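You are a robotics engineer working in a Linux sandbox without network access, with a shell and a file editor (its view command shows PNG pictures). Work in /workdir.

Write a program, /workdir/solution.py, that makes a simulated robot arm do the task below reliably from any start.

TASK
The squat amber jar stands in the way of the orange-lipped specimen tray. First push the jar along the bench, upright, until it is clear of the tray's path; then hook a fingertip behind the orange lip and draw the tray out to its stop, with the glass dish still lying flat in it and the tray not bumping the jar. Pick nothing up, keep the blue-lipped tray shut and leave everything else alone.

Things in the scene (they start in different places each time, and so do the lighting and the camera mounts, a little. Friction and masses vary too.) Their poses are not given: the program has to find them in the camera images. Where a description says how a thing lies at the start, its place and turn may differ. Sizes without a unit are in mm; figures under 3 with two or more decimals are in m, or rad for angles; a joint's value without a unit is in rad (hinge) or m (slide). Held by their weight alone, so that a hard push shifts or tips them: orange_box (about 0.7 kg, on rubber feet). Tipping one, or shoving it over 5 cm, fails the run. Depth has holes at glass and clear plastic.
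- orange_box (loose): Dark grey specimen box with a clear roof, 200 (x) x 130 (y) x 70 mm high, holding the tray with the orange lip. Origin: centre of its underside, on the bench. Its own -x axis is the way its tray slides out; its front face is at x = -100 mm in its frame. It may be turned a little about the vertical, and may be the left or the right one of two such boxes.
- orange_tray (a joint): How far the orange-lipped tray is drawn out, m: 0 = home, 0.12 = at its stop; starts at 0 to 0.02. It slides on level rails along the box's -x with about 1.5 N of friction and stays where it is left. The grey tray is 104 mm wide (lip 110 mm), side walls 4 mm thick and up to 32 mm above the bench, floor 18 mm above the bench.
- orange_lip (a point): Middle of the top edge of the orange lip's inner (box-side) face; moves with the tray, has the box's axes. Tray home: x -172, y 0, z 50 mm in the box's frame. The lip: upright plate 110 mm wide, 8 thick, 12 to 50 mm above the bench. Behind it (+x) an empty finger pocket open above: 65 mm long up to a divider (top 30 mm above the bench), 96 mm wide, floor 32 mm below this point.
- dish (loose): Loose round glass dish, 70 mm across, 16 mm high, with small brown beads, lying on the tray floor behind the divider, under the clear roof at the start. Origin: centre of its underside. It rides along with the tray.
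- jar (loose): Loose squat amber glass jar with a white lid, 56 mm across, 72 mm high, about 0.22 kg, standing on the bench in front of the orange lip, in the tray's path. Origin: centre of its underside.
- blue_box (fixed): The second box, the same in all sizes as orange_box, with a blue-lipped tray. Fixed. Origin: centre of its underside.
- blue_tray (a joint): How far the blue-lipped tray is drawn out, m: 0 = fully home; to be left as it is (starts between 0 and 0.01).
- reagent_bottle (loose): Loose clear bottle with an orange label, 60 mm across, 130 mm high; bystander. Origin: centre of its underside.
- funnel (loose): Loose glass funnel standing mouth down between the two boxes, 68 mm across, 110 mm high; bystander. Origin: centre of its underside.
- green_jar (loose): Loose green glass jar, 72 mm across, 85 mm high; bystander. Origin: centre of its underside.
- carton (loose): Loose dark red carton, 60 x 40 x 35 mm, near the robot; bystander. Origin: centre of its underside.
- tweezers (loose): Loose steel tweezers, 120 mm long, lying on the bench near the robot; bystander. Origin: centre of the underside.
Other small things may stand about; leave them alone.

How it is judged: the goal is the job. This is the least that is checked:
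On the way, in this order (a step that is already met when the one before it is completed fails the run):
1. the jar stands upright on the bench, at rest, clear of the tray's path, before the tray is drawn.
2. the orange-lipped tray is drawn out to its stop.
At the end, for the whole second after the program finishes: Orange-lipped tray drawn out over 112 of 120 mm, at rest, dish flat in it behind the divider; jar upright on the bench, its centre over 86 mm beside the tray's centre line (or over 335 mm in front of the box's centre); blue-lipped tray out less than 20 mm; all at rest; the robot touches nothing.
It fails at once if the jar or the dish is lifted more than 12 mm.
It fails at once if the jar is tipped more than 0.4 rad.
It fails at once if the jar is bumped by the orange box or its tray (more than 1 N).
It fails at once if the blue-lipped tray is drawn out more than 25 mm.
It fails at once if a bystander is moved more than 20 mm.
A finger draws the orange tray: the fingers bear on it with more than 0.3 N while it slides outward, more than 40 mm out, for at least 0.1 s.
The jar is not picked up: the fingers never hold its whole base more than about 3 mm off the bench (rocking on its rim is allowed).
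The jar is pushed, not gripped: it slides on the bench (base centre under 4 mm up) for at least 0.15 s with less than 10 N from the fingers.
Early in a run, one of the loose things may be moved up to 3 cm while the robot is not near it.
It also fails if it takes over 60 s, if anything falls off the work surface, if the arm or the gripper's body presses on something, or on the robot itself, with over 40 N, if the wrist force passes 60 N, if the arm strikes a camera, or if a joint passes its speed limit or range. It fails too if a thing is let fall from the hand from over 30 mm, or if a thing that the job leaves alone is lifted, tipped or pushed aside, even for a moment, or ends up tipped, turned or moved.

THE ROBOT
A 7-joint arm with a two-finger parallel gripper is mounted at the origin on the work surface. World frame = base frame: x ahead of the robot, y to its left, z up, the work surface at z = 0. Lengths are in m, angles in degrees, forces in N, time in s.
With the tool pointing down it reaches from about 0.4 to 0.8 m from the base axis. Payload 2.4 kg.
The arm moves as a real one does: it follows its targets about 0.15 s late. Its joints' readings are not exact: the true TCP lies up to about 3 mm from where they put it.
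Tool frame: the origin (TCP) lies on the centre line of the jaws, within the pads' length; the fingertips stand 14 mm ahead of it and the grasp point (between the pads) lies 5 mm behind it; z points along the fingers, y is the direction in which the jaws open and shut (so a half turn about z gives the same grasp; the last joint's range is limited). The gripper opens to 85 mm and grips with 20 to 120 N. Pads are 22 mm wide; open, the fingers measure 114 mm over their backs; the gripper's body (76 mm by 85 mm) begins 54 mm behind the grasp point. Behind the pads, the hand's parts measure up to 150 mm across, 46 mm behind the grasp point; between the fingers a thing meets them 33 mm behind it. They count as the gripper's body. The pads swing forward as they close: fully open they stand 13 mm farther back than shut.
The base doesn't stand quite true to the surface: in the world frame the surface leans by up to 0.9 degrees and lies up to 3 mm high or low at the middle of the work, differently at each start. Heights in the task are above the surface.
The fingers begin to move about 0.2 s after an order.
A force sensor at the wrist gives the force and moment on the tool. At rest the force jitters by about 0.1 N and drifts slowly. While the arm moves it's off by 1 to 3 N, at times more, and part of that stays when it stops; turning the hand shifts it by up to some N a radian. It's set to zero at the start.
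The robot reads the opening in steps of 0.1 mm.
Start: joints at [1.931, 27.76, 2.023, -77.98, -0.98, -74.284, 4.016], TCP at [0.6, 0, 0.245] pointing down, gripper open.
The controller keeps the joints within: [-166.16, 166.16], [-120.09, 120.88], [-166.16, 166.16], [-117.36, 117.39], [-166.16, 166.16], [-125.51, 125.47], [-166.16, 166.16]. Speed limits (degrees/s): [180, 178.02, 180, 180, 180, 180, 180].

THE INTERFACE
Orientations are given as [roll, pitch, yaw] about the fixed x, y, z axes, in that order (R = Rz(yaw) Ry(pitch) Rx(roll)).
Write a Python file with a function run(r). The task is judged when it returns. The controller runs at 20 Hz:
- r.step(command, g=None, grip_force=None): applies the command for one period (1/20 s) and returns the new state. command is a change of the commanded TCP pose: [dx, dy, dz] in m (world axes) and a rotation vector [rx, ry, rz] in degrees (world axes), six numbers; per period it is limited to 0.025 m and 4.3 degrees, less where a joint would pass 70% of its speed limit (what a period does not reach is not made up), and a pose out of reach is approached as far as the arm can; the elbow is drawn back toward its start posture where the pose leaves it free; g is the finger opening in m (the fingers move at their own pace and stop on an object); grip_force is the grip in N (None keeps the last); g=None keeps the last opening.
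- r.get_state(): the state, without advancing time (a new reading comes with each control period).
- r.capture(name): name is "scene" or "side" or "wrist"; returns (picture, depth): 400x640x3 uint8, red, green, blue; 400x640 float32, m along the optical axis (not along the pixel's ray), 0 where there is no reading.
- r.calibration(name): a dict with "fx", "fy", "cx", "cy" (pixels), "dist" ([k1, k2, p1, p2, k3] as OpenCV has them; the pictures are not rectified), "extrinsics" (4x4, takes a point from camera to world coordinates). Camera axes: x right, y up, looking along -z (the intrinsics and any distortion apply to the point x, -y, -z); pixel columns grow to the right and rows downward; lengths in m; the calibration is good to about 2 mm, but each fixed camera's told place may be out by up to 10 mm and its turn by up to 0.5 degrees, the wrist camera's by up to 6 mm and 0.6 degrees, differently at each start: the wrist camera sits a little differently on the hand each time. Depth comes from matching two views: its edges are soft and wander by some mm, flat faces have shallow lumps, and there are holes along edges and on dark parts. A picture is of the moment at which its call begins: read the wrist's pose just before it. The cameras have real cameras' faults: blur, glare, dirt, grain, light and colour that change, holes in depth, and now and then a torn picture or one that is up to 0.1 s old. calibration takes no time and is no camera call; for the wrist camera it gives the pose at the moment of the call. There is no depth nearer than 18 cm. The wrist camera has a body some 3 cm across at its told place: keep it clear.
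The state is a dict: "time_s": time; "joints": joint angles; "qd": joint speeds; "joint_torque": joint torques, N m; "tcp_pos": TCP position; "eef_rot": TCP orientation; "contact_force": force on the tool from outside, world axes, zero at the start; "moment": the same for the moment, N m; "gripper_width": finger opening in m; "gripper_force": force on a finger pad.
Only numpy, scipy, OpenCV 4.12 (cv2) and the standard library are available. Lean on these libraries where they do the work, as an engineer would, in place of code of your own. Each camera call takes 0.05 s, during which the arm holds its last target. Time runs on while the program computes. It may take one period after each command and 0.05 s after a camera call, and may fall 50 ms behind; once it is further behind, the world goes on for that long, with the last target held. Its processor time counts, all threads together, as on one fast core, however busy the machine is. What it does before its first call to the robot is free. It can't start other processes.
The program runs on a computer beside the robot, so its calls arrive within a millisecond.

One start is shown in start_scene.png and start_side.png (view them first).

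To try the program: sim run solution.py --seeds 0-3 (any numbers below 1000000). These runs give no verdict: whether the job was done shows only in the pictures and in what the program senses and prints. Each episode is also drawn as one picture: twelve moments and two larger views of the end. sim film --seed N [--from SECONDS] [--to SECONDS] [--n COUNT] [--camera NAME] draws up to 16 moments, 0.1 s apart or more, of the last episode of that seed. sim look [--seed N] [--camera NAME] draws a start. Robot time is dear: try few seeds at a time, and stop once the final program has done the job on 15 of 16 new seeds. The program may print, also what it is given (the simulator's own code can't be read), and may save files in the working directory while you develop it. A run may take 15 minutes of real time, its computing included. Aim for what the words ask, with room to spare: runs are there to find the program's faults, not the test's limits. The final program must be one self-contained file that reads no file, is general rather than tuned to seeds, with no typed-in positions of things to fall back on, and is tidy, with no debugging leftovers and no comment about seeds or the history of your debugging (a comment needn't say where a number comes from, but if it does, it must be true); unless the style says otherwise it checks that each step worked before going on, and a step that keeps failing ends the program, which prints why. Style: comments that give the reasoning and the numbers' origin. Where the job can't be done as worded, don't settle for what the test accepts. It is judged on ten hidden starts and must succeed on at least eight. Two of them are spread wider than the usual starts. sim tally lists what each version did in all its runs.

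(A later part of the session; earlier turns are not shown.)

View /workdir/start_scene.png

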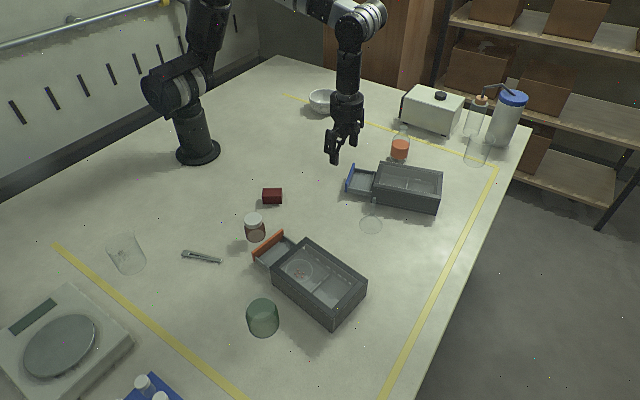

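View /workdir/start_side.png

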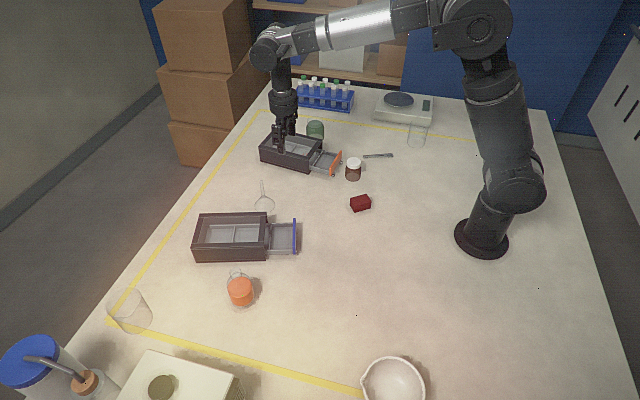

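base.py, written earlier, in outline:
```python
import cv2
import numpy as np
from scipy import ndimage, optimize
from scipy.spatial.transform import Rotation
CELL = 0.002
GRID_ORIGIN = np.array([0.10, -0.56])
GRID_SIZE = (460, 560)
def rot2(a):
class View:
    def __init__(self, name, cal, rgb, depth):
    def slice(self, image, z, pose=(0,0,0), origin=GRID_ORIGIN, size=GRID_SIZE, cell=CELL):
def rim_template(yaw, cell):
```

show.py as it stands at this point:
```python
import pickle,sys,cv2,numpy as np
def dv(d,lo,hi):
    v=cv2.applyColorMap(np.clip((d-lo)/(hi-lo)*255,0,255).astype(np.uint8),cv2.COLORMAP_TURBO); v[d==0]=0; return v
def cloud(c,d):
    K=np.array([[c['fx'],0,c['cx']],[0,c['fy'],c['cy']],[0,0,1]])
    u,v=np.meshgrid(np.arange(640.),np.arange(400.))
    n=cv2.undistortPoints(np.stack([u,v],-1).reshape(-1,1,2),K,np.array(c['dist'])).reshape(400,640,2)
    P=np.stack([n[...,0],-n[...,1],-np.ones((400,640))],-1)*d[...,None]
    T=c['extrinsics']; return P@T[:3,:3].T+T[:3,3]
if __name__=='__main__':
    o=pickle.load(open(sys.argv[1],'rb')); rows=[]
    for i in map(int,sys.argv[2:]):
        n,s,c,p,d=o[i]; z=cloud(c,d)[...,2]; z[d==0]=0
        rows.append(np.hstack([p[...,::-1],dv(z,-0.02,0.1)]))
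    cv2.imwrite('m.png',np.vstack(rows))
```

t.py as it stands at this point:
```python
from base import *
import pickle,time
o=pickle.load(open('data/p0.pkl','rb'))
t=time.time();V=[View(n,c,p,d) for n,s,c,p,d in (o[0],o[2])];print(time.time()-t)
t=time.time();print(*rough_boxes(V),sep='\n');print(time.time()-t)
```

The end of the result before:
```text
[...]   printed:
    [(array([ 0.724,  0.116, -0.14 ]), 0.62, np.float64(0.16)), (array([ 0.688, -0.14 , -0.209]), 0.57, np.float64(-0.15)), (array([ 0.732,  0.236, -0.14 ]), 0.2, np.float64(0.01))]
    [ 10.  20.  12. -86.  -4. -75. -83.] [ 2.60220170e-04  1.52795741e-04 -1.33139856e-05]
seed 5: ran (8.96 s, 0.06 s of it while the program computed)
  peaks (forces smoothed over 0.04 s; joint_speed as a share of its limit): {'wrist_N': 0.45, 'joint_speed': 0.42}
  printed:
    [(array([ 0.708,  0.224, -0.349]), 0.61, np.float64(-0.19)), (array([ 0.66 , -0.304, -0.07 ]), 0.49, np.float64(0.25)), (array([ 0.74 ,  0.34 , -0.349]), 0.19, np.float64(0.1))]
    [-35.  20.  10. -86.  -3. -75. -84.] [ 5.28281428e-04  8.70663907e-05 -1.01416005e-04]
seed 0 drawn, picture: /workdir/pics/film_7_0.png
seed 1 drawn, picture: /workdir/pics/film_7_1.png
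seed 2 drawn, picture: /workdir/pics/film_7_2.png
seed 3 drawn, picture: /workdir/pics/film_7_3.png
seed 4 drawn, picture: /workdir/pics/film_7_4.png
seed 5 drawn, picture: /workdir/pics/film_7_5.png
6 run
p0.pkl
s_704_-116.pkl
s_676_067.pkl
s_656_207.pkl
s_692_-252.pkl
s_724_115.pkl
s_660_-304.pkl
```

```bash
cd /workdir; cat > t.py <<'E'
from base import *
from show import dv
import pickle,glob
rows=[]
for f in sorted(glob.glob('data/s_*')):
    o,log=pickle.load(open(f,'rb'))
    row=[]
    for i in (2,10):
        n,s,c,p,d=o[i]; v=View(n,c,p,d)
        row+=[p[...,::-1],dv(np.nan_to_num(v.height),-0.02,0.1)]
    rows.append(np.hstack(row))
cv2.imwrite('m.png',cv2.resize(np.vstack(rows),None,fx=.75,fy=.75,interpolation=cv2.INTER_AREA))
E
python3 t.py
```

View /workdir/m.png

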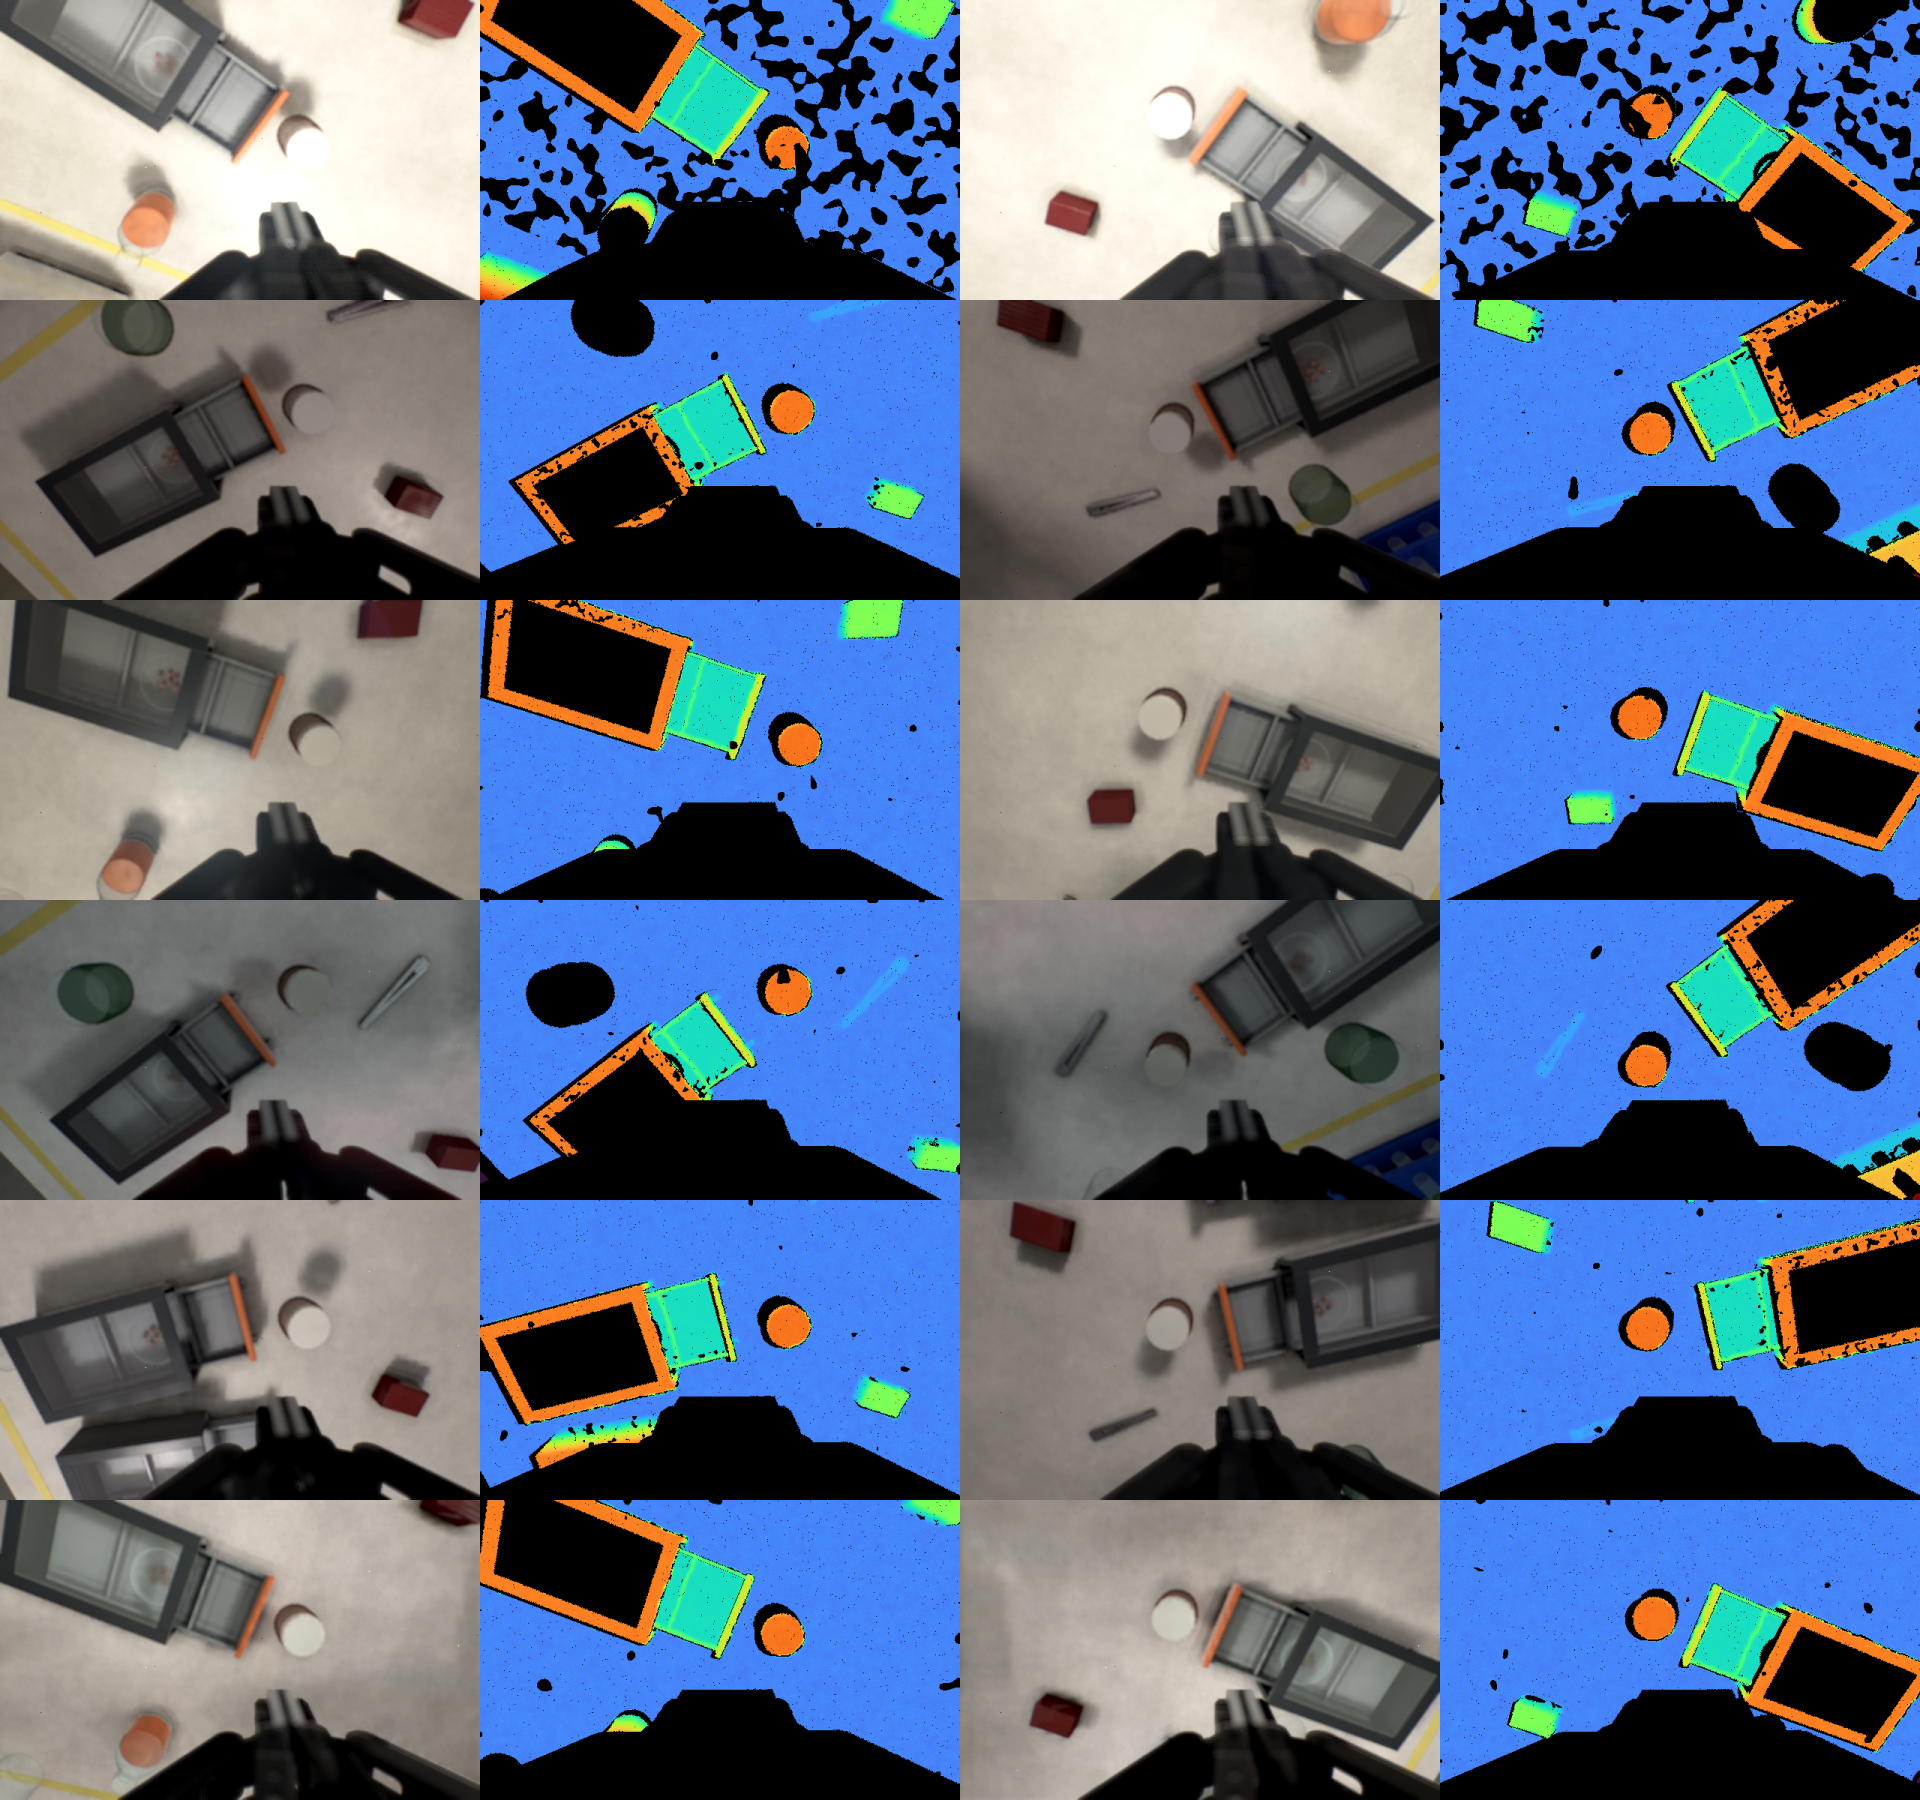

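```bash
cd /workdir; cat >> base.py <<'E'

def match(view, z, shape, half, pose, reach):
    mm=0.001
    half,reach=np.array(half),np.array(reach)
    n=np.rint(half/mm).astype(int); k=np.rint(reach/mm).astype(int)
    y,x=np.mgrid[-n[1]:n[1]+1,-n[0]:n[0]+1]*mm
    t=shape(x,y).astype(np.float32)
    h=view.slice(view.height,z,pose,-(n+k)*mm,tuple(int(a) for a in 2*(n+k)+1),mm)
    e=(abs(h-z)<0.008).astype(np.float32)-(h<z-0.008)
    S=cv2.matchTemplate(cv2.GaussianBlur(e,(0,0),1.5),t/t.sum(),cv2.TM_CCORR)
    _,s,_,at=cv2.minMaxLoc(S)
    return s,np.r_[pose[:2]+rot2(pose[2])@((at-k)*mm),pose[2]]
def rim(x,y):
    o=np.maximum(abs(x)-0.1,abs(y)-0.065); return (o<=0)&(o>-0.016)
def fit_box(v,pose):
    for turns,reach in ((range(-8,9,2),0.04),(np.arange(-1.5,1.6,0.25),0.005)):
        s,pose=max((match(v,0.07,rim,(0.1,0.065),pose+[0,0,np.radians(a)],(reach,reach)) for a in turns),key=lambda m:m[0])
    return s,pose
def W(box,p): return box[:2]+rot2(box[2])@p
def L(box,p): return rot2(-box[2])@(p[:2]-box[:2])
def fit_lip(v,box):
    s,p=match(v,0.05,lambda x,y:x<1,(0.004,0.055),np.r_[W(box,[-0.236,0]),box[2]],(0.07,0.005))
    return s,L(box,p)+[0.176,0]
def fit_jar(v,box):
    s,p=match(v,0.072,lambda x,y:np.hypot(x,y)<=0.026,(0.027,0.027),np.r_[W(box,[-0.26,0]),box[2]],(0.09,0.16))
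    return s,p[:2]
E
cat > t.py <<'E'
from base import *
from show import dv
import pickle,glob,time
np.set_printoptions(precision=1,suppress=True,linewidth=200)
rows=[]
for f in sorted(glob.glob('data/s_*')):
    o,log=pickle.load(open(f,'rb')); print(f)
    V=[View(n,c,p,d) for n,s,c,p,d in o]
    box=max(rough_boxes(V[:2])[:2],key=lambda b:b[2])[0]
    row=[]
    for i in (0,1,4,5,12,13,2,3,6,7,10,11):
        v=V[i];t=time.time()
        s,b=fit_box(v,box); sl,l=fit_lip(v,b); sj,j=fit_jar(v,b)
        print('%-5s t=%.1f'%(v.name,o[i][1]['time_s']),'%.2f'%s,b[:2]*1e3,'%.2f'%np.degrees(b[2]),'lip %.2f'%sl,l*1e3,'jar %.2f'%sj,j*1e3,L(b,j)*1e3,'plane',np.degrees(v.plane[:2]),'%.1f'%(v.plane@[*j,1]*1e3),'%.2f'%(time.time()-t))
        if i in(2,10,12,13): row.append(dv(np.nan_to_num(v.slice(v.height,0.07,b,(-0.32,-0.1),(440,200),0.001)),-0.02,0.1))
    rows.append(np.hstack(row))
cv2.imwrite('m.png',np.vstack(rows))
E
python3 t.py
```

View /workdir/m.png

```text
data/s_656_207.pkl
scene t=0.0 0.63 [660.4 203.3] -8.25 lip 0.00 [-61.  -5.] jar 0.01 [433.9 376.6] [-249.  139.] plane [-0.3  0.9] 19.5 0.09
side  t=0.1 0.52 [656.6 212. ] -8.00 lip -0.07 [-21.   2.] jar 0.59 [407.2 241. ] [-251.   -6.] plane [-0.5  0.7] -2.3 0.09
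scene t=2.0 0.70 [658.6 205.5] -9.00 lip -0.22 [-83.  -5.] jar 0.50 [413.2 222.1] [-245.  -22.] plane [-0.4  0.9] 17.0 0.09
side  t=2.1 0.61 [656.6 212. ] -8.50 lip 0.03 [-21.   3.] jar 0.67 [406.7 238.2] [-251.  -11.] plane [-0.5  0.7] -2.4 0.09
scene t=6.6 0.63 [658.6 204.6] -7.75 lip -0.13 [-83.  -5.] jar 0.44 [410.1 225.3] [-249.  -13.] plane [-0.3  0.9] 17.3 0.09
side  t=6.7 0.55 [656.6 212. ] -8.25 lip -0.14 [-80.  -5.] jar 0.66 [404.9 239.4] [-253.   -9.] plane [-0.5  0.7] -2.4 0.08
wrist t=1.9 0.53 [658.  207.7] -8.50 lip 0.53 [-18.   0.] jar 0.67 [411.3 228.4] [-247.  -16.] plane [0.3 0.7] 6.4 0.10
wrist t=2.0 0.54 [658.  207.7] -9.00 lip 0.50 [-18.   0.] jar 0.51 [411.  227.6] [-247.  -19.] plane [0.3 0.7] 6.4 0.09
wrist t=4.2 0.36 [657.6 204.8] -7.50 lip 0.69 [-18.   3.] jar 0.43 [410.2 226.2] [-248.  -11.] plane [-0.4  0.7] 7.1 0.09
wrist t=4.3 0.36 [657.6 204.8] -8.50 lip 0.72 [-18.   0.] jar 0.61 [408.9 225.7] [-249.  -16.] plane [-0.4  0.8] 7.1 0.09
wrist t=6.5 0.62 [661.2 202.2] -8.50 lip 0.57 [-18.   1.] jar 0.57 [412.1 226.3] [-250.  -13.] plane [-0.5  0. ] 7.3 0.09
wrist t=6.6 0.62 [661.2 202.2] -8.75 lip 0.60 [-18.  -0.] jar 0.60 [411.9 225.4] [-250.  -15.] plane [-0.5  0. ] 7.2 0.09
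data/s_660_-304.pkl
scene t=0.0 0.66 [ 660.9 -306. ] -3.00 lip 0.42 [-18.   4.] jar 0.66 [ 417.2 -275.2] [-245.   18.] plane [-0.3  0.6] -6.2 0.10
side  t=0.1 0.34 [ 663.6 -298.3] -6.25 lip 0.06 [-67.  -0.] jar 0.47 [ 414.8 -265.1] [-251.    6.] plane [0.1 1. ] -9.9 0.09
scene t=3.0 0.70 [ 659.9 -306. ] -3.50 lip 0.45 [-17.  -1.] jar 0.58 [ 418.3 -275.2] [-243.   16.] plane [-0.3  0.5] -5.9 0.09
side  t=3.0 0.55 [ 662.3 -299.2] -5.00 lip 0.08 [-66.   5.] jar 0.35 [ 415.5 -263.5] [-249.   14.] plane [0.1 1. ] -10.0 0.09
scene t=7.6 0.68 [ 660.9 -306.1] -3.00 lip 0.55 [-19.   1.] jar 0.61 [ 419.1 -276.4] [-243.   17.] plane [-0.3  0.5] -5.8 0.09
side  t=7.6 0.54 [ 661.3 -300.1] -3.50 lip -0.02 [-61.   5.] jar 0.34 [ 414.2 -260.9] [-249.   24.] plane [0. 1.] -9.7 0.09
wrist t=2.9 0.56 [ 652.7 -307.5] -4.00 lip 0.52 [-19.  -1.] jar 0.81 [ 410.4 -275.5] [-244.   15.] plane [-0.3  0.8] -5.5 0.09
wrist t=2.9 0.56 [ 653.7 -307.6] -3.75 lip 0.52 [-19.  -0.] jar 0.83 [ 410.3 -275.6] [-245.   16.] plane [-0.2  0.8] -5.5 0.09
wrist t=5.2 0.27 [ 661.5 -311.1] -4.50 lip 0.56 [-20.   1.] jar 0.80 [ 419.6 -275. ] [-244.   17.] plane [-0.2  0.7] -5.6 0.09
wrist t=5.2 0.27 [ 661.5 -311.1] -4.75 lip 0.56 [-19.   1.] jar 0.82 [ 420.7 -275.1] [-243.   16.] plane [-0.2  0.7] -5.6 0.09
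wrist t=7.5 0.40 [ 663.1 -302.2] -4.25 lip 0.63 [-20.  -1.] jar 0.84 [ 419.1 -266. ] [-246.   18.] plane [-0.1  0.7] -5.6 0.09
wrist t=7.5 0.42 [ 663.1 -302.2] -4.00 lip 0.63 [-20.   1.] jar 0.85 [ 420.1 -266.2] [-245.   19.] plane [-0.1  0.7] -5.6 0.09
data/s_676_067.pkl
scene t=0.0 0.69 [669.3  61.7] -5.75 lip 0.13 [-11.  -3.] jar 0.39 [420.8  98.8] [-251.   12.] plane [0.2 1.1] 3.2 0.09
side  t=0.1 0.53 [680.1  75.5] -7.25 lip -0.06 [-79.   5.] jar 0.55 [427.  114.8] [-256.    7.] plane [0.5 0.8] -0.6 0.10
scene t=2.2 0.73 [669.3  61.7] -5.75 lip 0.13 [-11.   5.] jar 0.32 [429.8  88.8] [-241.    3.] plane [0.2 1.1] 3.1 0.09
side  t=2.2 0.47 [679.9  76.6] -7.00 lip -0.05 [-77.   5.] jar 0.54 [424.6 114. ] [-258.    6.] plane [0.6 0.7] -0.6 0.10
scene t=6.8 0.65 [670.3  61.6] -5.75 lip 0.21 [-11.   5.] jar 0.39 [418.2  93. ] [-254.    6.] plane [0.2 1. ] 3.2 0.09
side  t=6.8 0.50 [680.8  75.5] -7.00 lip -0.02 [-80.   5.] jar 0.60 [432.4 112.1] [-251.    6.] plane [0.6 0.8] -0.6 0.09
wrist t=2.1 0.75 [666.   61.3] -7.50 lip 0.44 [-12.  -1.] jar 0.86 [415.8  99.3] [-253.    5.] plane [-0.3  0.4] -0.3 0.09
wrist t=2.1 0.77 [666.   61.3] -7.75 lip 0.50 [-13.  -1.] jar 0.83 [415.8  99.4] [-253.    4.] plane [-0.2  0.4] -0.3 0.09
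wrist t=4.4 0.31 [666.6  54.9] -6.75 lip 0.68 [-13.   3.] jar 0.85 [414.5  94.8] [-255.   10.] plane [0.1 0.2] -0.7 0.10
wrist t=4.4 0.32 [667.   54.1] -7.25 lip 0.69 [-13.   2.] jar 0.86 [415.1  95.2] [-255.    9.] plane [0.1 0.2] -0.7 0.11
wrist t=6.7 0.86 [672.9  53.3] -7.50 lip 0.57 [-14.   1.] jar 0.85 [419.3  95.8] [-257.    9.] plane [0.3 0.6] -0.9 0.09
wrist t=6.7 0.86 [672.9  53.3] -7.25 lip 0.54 [-13.   2.] jar 0.85 [419.2  95.6] [-257.   10.] plane [0.3 0.5] -1.0 0.08
data/s_692_-252.pkl
scene t=0.0 0.70 [ 694.3 -253.7] 8.50 lip 0.10 [4. 1.] jar 0.58 [ 443.3 -293.2] [-254.   -2.] plane [-0.6  0.2] -1.3 0.10
side  t=0.1 0.35 [ 689.3 -254.4] 9.00 lip 0.08 [-72.   5.] jar 0.16 [ 427.3 -268.6] [-261.   27.] plane [-0.9 -0.2] -5.1 0.09
scene t=3.0 0.75 [ 693.3 -253.8] 8.00 lip 0.14 [4. 2.] jar 0.65 [ 442.9 -290. ] [-253.   -1.] plane [-0.6  0.2] -1.2 0.09
side  t=3.0 0.51 [ 687.2 -253.7] 9.00 lip 0.09 [-67.   5.] jar 0.41 [ 430.6 -283.2] [-258.   11.] plane [-0.9 -0.2] -5.3 0.08
scene t=7.5 0.69 [ 694.3 -253.7] 7.50 lip -0.02 [ 2. -4.] jar 0.64 [ 443.1 -291.8] [-254.   -5.] plane [-0.6  0.2] -1.3 0.09
side  t=7.6 0.42 [ 688.3 -254.5] 7.25 lip 0.09 [-67.   4.] jar 0.25 [ 429.4 -271.4] [-259.   16.] plane [-0.9 -0.2] -5.5 0.10
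wrist t=2.9 0.47 [ 692.9 -250.9] 8.00 lip 0.64 [ 0. -1.] jar 0.75 [ 438.8 -289.6] [-257.   -3.] plane [-0.7  0. ] 2.2 0.11
wrist t=2.9 0.43 [ 692.9 -250.9] 7.75 lip 0.67 [-1. -1.] jar 0.80 [ 438.9 -290.5] [-257.   -5.] plane [-0.7  0. ] 2.2 0.09
wrist t=5.2 0.32 [ 689.3 -247.3] 7.25 lip 0.56 [-1.  0.] jar 0.85 [ 434.9 -283.7] [-257.   -4.] plane [-1.   0.1] 2.4 0.10
wrist t=5.2 0.34 [ 689.3 -247.3] 7.50 lip 0.59 [-1.  0.] jar 0.85 [ 434.8 -282.9] [-257.   -2.] plane [-1.   0.1] 2.4 0.10
wrist t=7.5 0.42 [ 684.8 -251. ] 8.25 lip 0.63 [-2.  2.] jar 0.87 [ 429.3 -287. ] [-258.    1.] plane [-1.1 -0.1] 2.7 0.10
wrist t=7.5 0.42 [ 684.8 -251. ] 8.50 lip 0.63 [-2.  3.] jar 0.87 [ 429.3 -287.2] [-258.    2.] plane [-1.1 -0.1] 2.7 0.10
data/s_704_-116.pkl
scene t=0.0 0.65 [ 707.2 -120.9] 1.75 lip -0.09 [ 3. -5.] jar 0.73 [ 460.7 -109.4] [-246.   19.] plane [0.9 0.1] -8.9 0.09
side  t=0.1 0.49 [ 705.8 -110.9] 1.75 lip -0.14 [-53.   5.] jar 0.33 [451.5 -72.7] [-253.   46.] plane [ 0.8 -0.2] 5.7 0.09
scene t=2.7 0.68 [ 708.2 -120.9] 2.50 lip 0.08 [2. 1.] jar 0.59 [ 465.4 -108.4] [-242.   23.] plane [1.  0.1] -9.0 0.08
side  t=2.7 0.54 [ 706.8 -110.9] 1.75 lip -0.16 [-73.   5.] jar 0.32 [452.7 -76.6] [-253.   42.] plane [ 0.9 -0.2] 5.7 0.07
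scene t=7.3 0.70 [ 708. -120.] 1.00 lip 0.03 [1. 1.] jar 0.55 [ 463.8 -110.3] [-244.   14.] plane [1.  0.1] -9.0 0.07
side  t=7.3 0.56 [ 705.8 -109.9] 1.75 lip -0.17 [-72.   5.] jar 0.34 [458.7 -79.5] [-246.   38.] plane [ 1.  -0.2] 5.9 0.07
wrist t=2.6 0.85 [ 707.2 -121.9] 1.00 lip 0.49 [-1. -1.] jar 0.82 [ 458.9 -106.2] [-248.   20.] plane [1.  0.3] -1.7 0.07
wrist t=2.6 0.86 [ 707.2 -121.9] 1.25 lip 0.50 [-1. -0.] jar 0.84 [ 458.8 -106.3] [-248.   21.] plane [1.  0.3] -1.6 0.07
wrist t=4.9 0.24 [ 709.2 -121.8] 1.00 lip 0.61 [-3.  2.] jar 0.85 [ 459.8 -103.2] [-249.   23.] plane [0.6 0.5] -1.2 0.10
wrist t=4.9 0.24 [ 709.2 -122.8] 0.50 lip 0.57 [-3.  1.] jar 0.86 [ 460. -104.] [-249.   21.] plane [0.6 0.5] -1.2 0.10
wrist t=7.2 0.51 [ 708.2 -120.9] 1.00 lip 0.57 [-4. -1.] jar 0.86 [ 457.8 -102.2] [-250.   23.] plane [0.4 0.1] -1.1 0.12
wrist t=7.2 0.53 [ 708.2 -120.9] 1.25 lip 0.54 [-4.  0.] jar 0.86 [ 457.7 -102.3] [-250.   24.] plane [0.4 0.1] -1.1 0.08
data/s_724_115.pkl
scene t=0.0 0.70 [720.9 115.4] -6.75 lip 0.07 [-8. -1.] jar 0.36 [478.4 134.1] [-243.  -10.] plane [-0.7 -0.1] 7.8 0.09
side  t=0.1 0.65 [727.3 118.7] -5.75 lip -0.05 [-73.   5.] jar 0.44 [479.5 152.7] [-250.    9.] plane [-0.7  0.1] -5.5 0.09
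scene t=2.1 0.73 [719.9 115.6] -7.00 lip -0.06 [-8. -5.] jar 0.73 [478.4 134.1] [-242.  -11.] plane [-0.7 -0.1] 7.7 0.09
side  t=2.1 0.64 [727.3 118.7] -6.00 lip -0.03 [-10.   5.] jar 0.54 [477.6 154. ] [-252.    9.] plane [-0.8  0.1] -5.4 0.08
scene t=6.7 0.70 [720.  116.6] -7.25 lip 0.32 [-9. -5.] jar 0.67 [475.6 136.6] [-245.  -11.] plane [-0.7 -0.1] 7.9 0.08
side  t=6.7 0.65 [726.3 118.8] -5.50 lip -0.07 [-70.   3.] jar 0.46 [481.4 152.4] [-247.   10.] plane [-0.8  0.1] -5.4 0.08
wrist t=2.0 0.70 [727.8 114.5] -7.25 lip 0.49 [-11.  -0.] jar 0.83 [485.8 137.2] [-243.   -8.] plane [-0.6 -0. ] -1.5 0.09
wrist t=2.0 0.70 [727.8 114.5] -7.25 lip 0.48 [-11.  -0.] jar 0.84 [485.8 137.2] [-243.   -8.] plane [-0.6 -0. ] -1.5 0.08
wrist t=4.3 0.30 [729.1 116.5] -6.50 lip 0.65 [-11.   2.] jar 0.85 [487.3 141. ] [-243.   -3.] plane [-0.8 -0.2] -1.2 0.08
wrist t=4.3 0.30 [729.1 116.5] -6.25 lip 0.65 [-11.   2.] jar 0.85 [487.3 140.9] [-243.   -2.] plane [-0.8 -0.2] -1.2 0.07
wrist t=6.6 0.81 [727.  115.7] -6.75 lip 0.57 [-10.   1.] jar 0.84 [483.3 141.5] [-245.   -3.] plane [-0.7 -0.5] -1.3 0.08
wrist t=6.6 0.80 [727.  115.7] -6.75 lip 0.58 [-10.   2.] jar 0.85 [483.3 141.5] [-245.   -3.] plane [-0.7 -0.5] -1.3 0.09
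```

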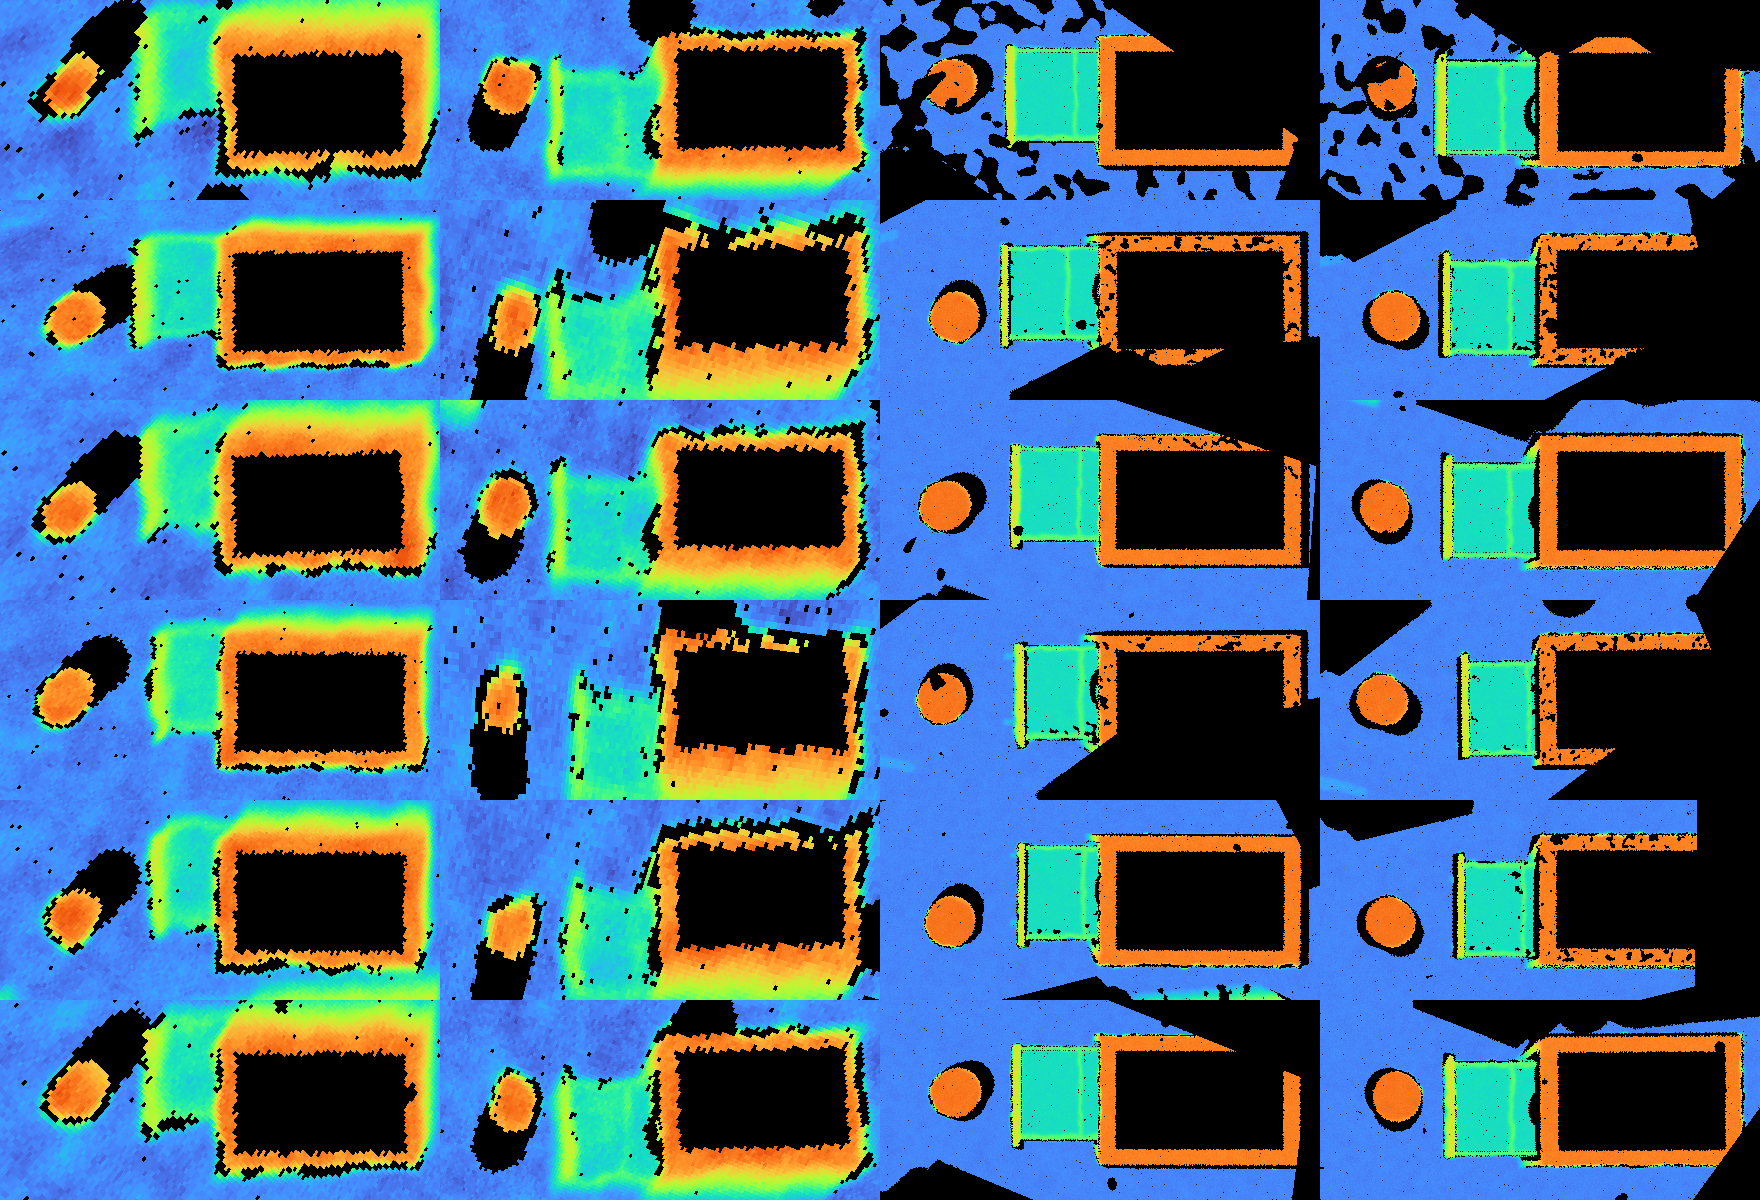

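```bash
cd /workdir; cat > t2.py <<'E'
from base import *
import pickle,glob
Q=[];P=[];E=[];ims=[]
for f in sorted(glob.glob('data/s_*')):
    o,log=pickle.load(open(f,'rb'))
    for s in log[::4]: Q.append(np.radians(s['joints']));P.append(s['tcp_pos']);E.append(s['eef_rot'])
    a,b,c=[cv2.cvtColor(o[i][3],cv2.COLOR_RGB2GRAY) for i in (0,4,12)]
    ims.append(np.dstack([a,b,c]))
cv2.imwrite('m.png',np.vstack([np.hstack(ims[:3]),np.hstack(ims[3:])]))
Q=np.array(Q);P=np.array(P)
def fk(x,Q):
    R=Rotation.identity(len(Q));p=np.zeros((len(Q),3))
    offs=[[0,0,0],[x[6],0,x[0]],[0,0,0],[x[4],0,x[1]],[0,0,0],[x[5],0,x[2]],[0,0,x[3]]]
    for i,(ax,sg) in enumerate(zip('zyzyzyz',[1,1,1,-1,1,-1,1])):
        p=p+R.apply(offs[i]);R=R*Rotation.from_euler(ax,sg*Q[:,i:i+1])
    return p,R
x0=np.array([.34,.4,.4,.35,0,0,0])
r=optimize.least_squares(lambda x:np.r_[(fk(x,Q)[0]-P).ravel(),1e-3*(x-x0)],x0);print(r.x.round(4),abs(r.fun).max())
for q2 in range(10,50,5):
    print(q2,fk(r.x,np.radians([[0,q2,0,-117,0,-(180-117-q2),0]]))[0].round(3))
E
python3 t2.py
for s in $(seq 10 33); do sim look --seed $s >/dev/null; done; python3 -c "
import cv2,numpy as np,glob,os
f=sorted(glob.glob('pics/look_*'),key=os.path.getmtime)[-24:]
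im=[cv2.imread(x)[80:380,120:520] for x in f]
cv2.imwrite('m2.png',np.vstack([np.hstack(im[i:i+4]) for i in range(0,24,4)]))"
```

View /workdir/m.png

View /workdir/m2.png

```text
[-5.1163  0.3296  0.4802 -5.4378  0.0257  0.2308  0.008 ] 0.04565502787989967
10 [[0.335 0.    0.168]]
15 [[0.321 0.    0.14 ]]
20 [[0.304 0.    0.114]]
25 [[0.284 0.    0.089]]
30 [[0.263 0.    0.066]]
35 [[0.24  0.    0.044]]
40 [[0.215 0.    0.025]]
45 [[0.188 0.    0.008]]
```

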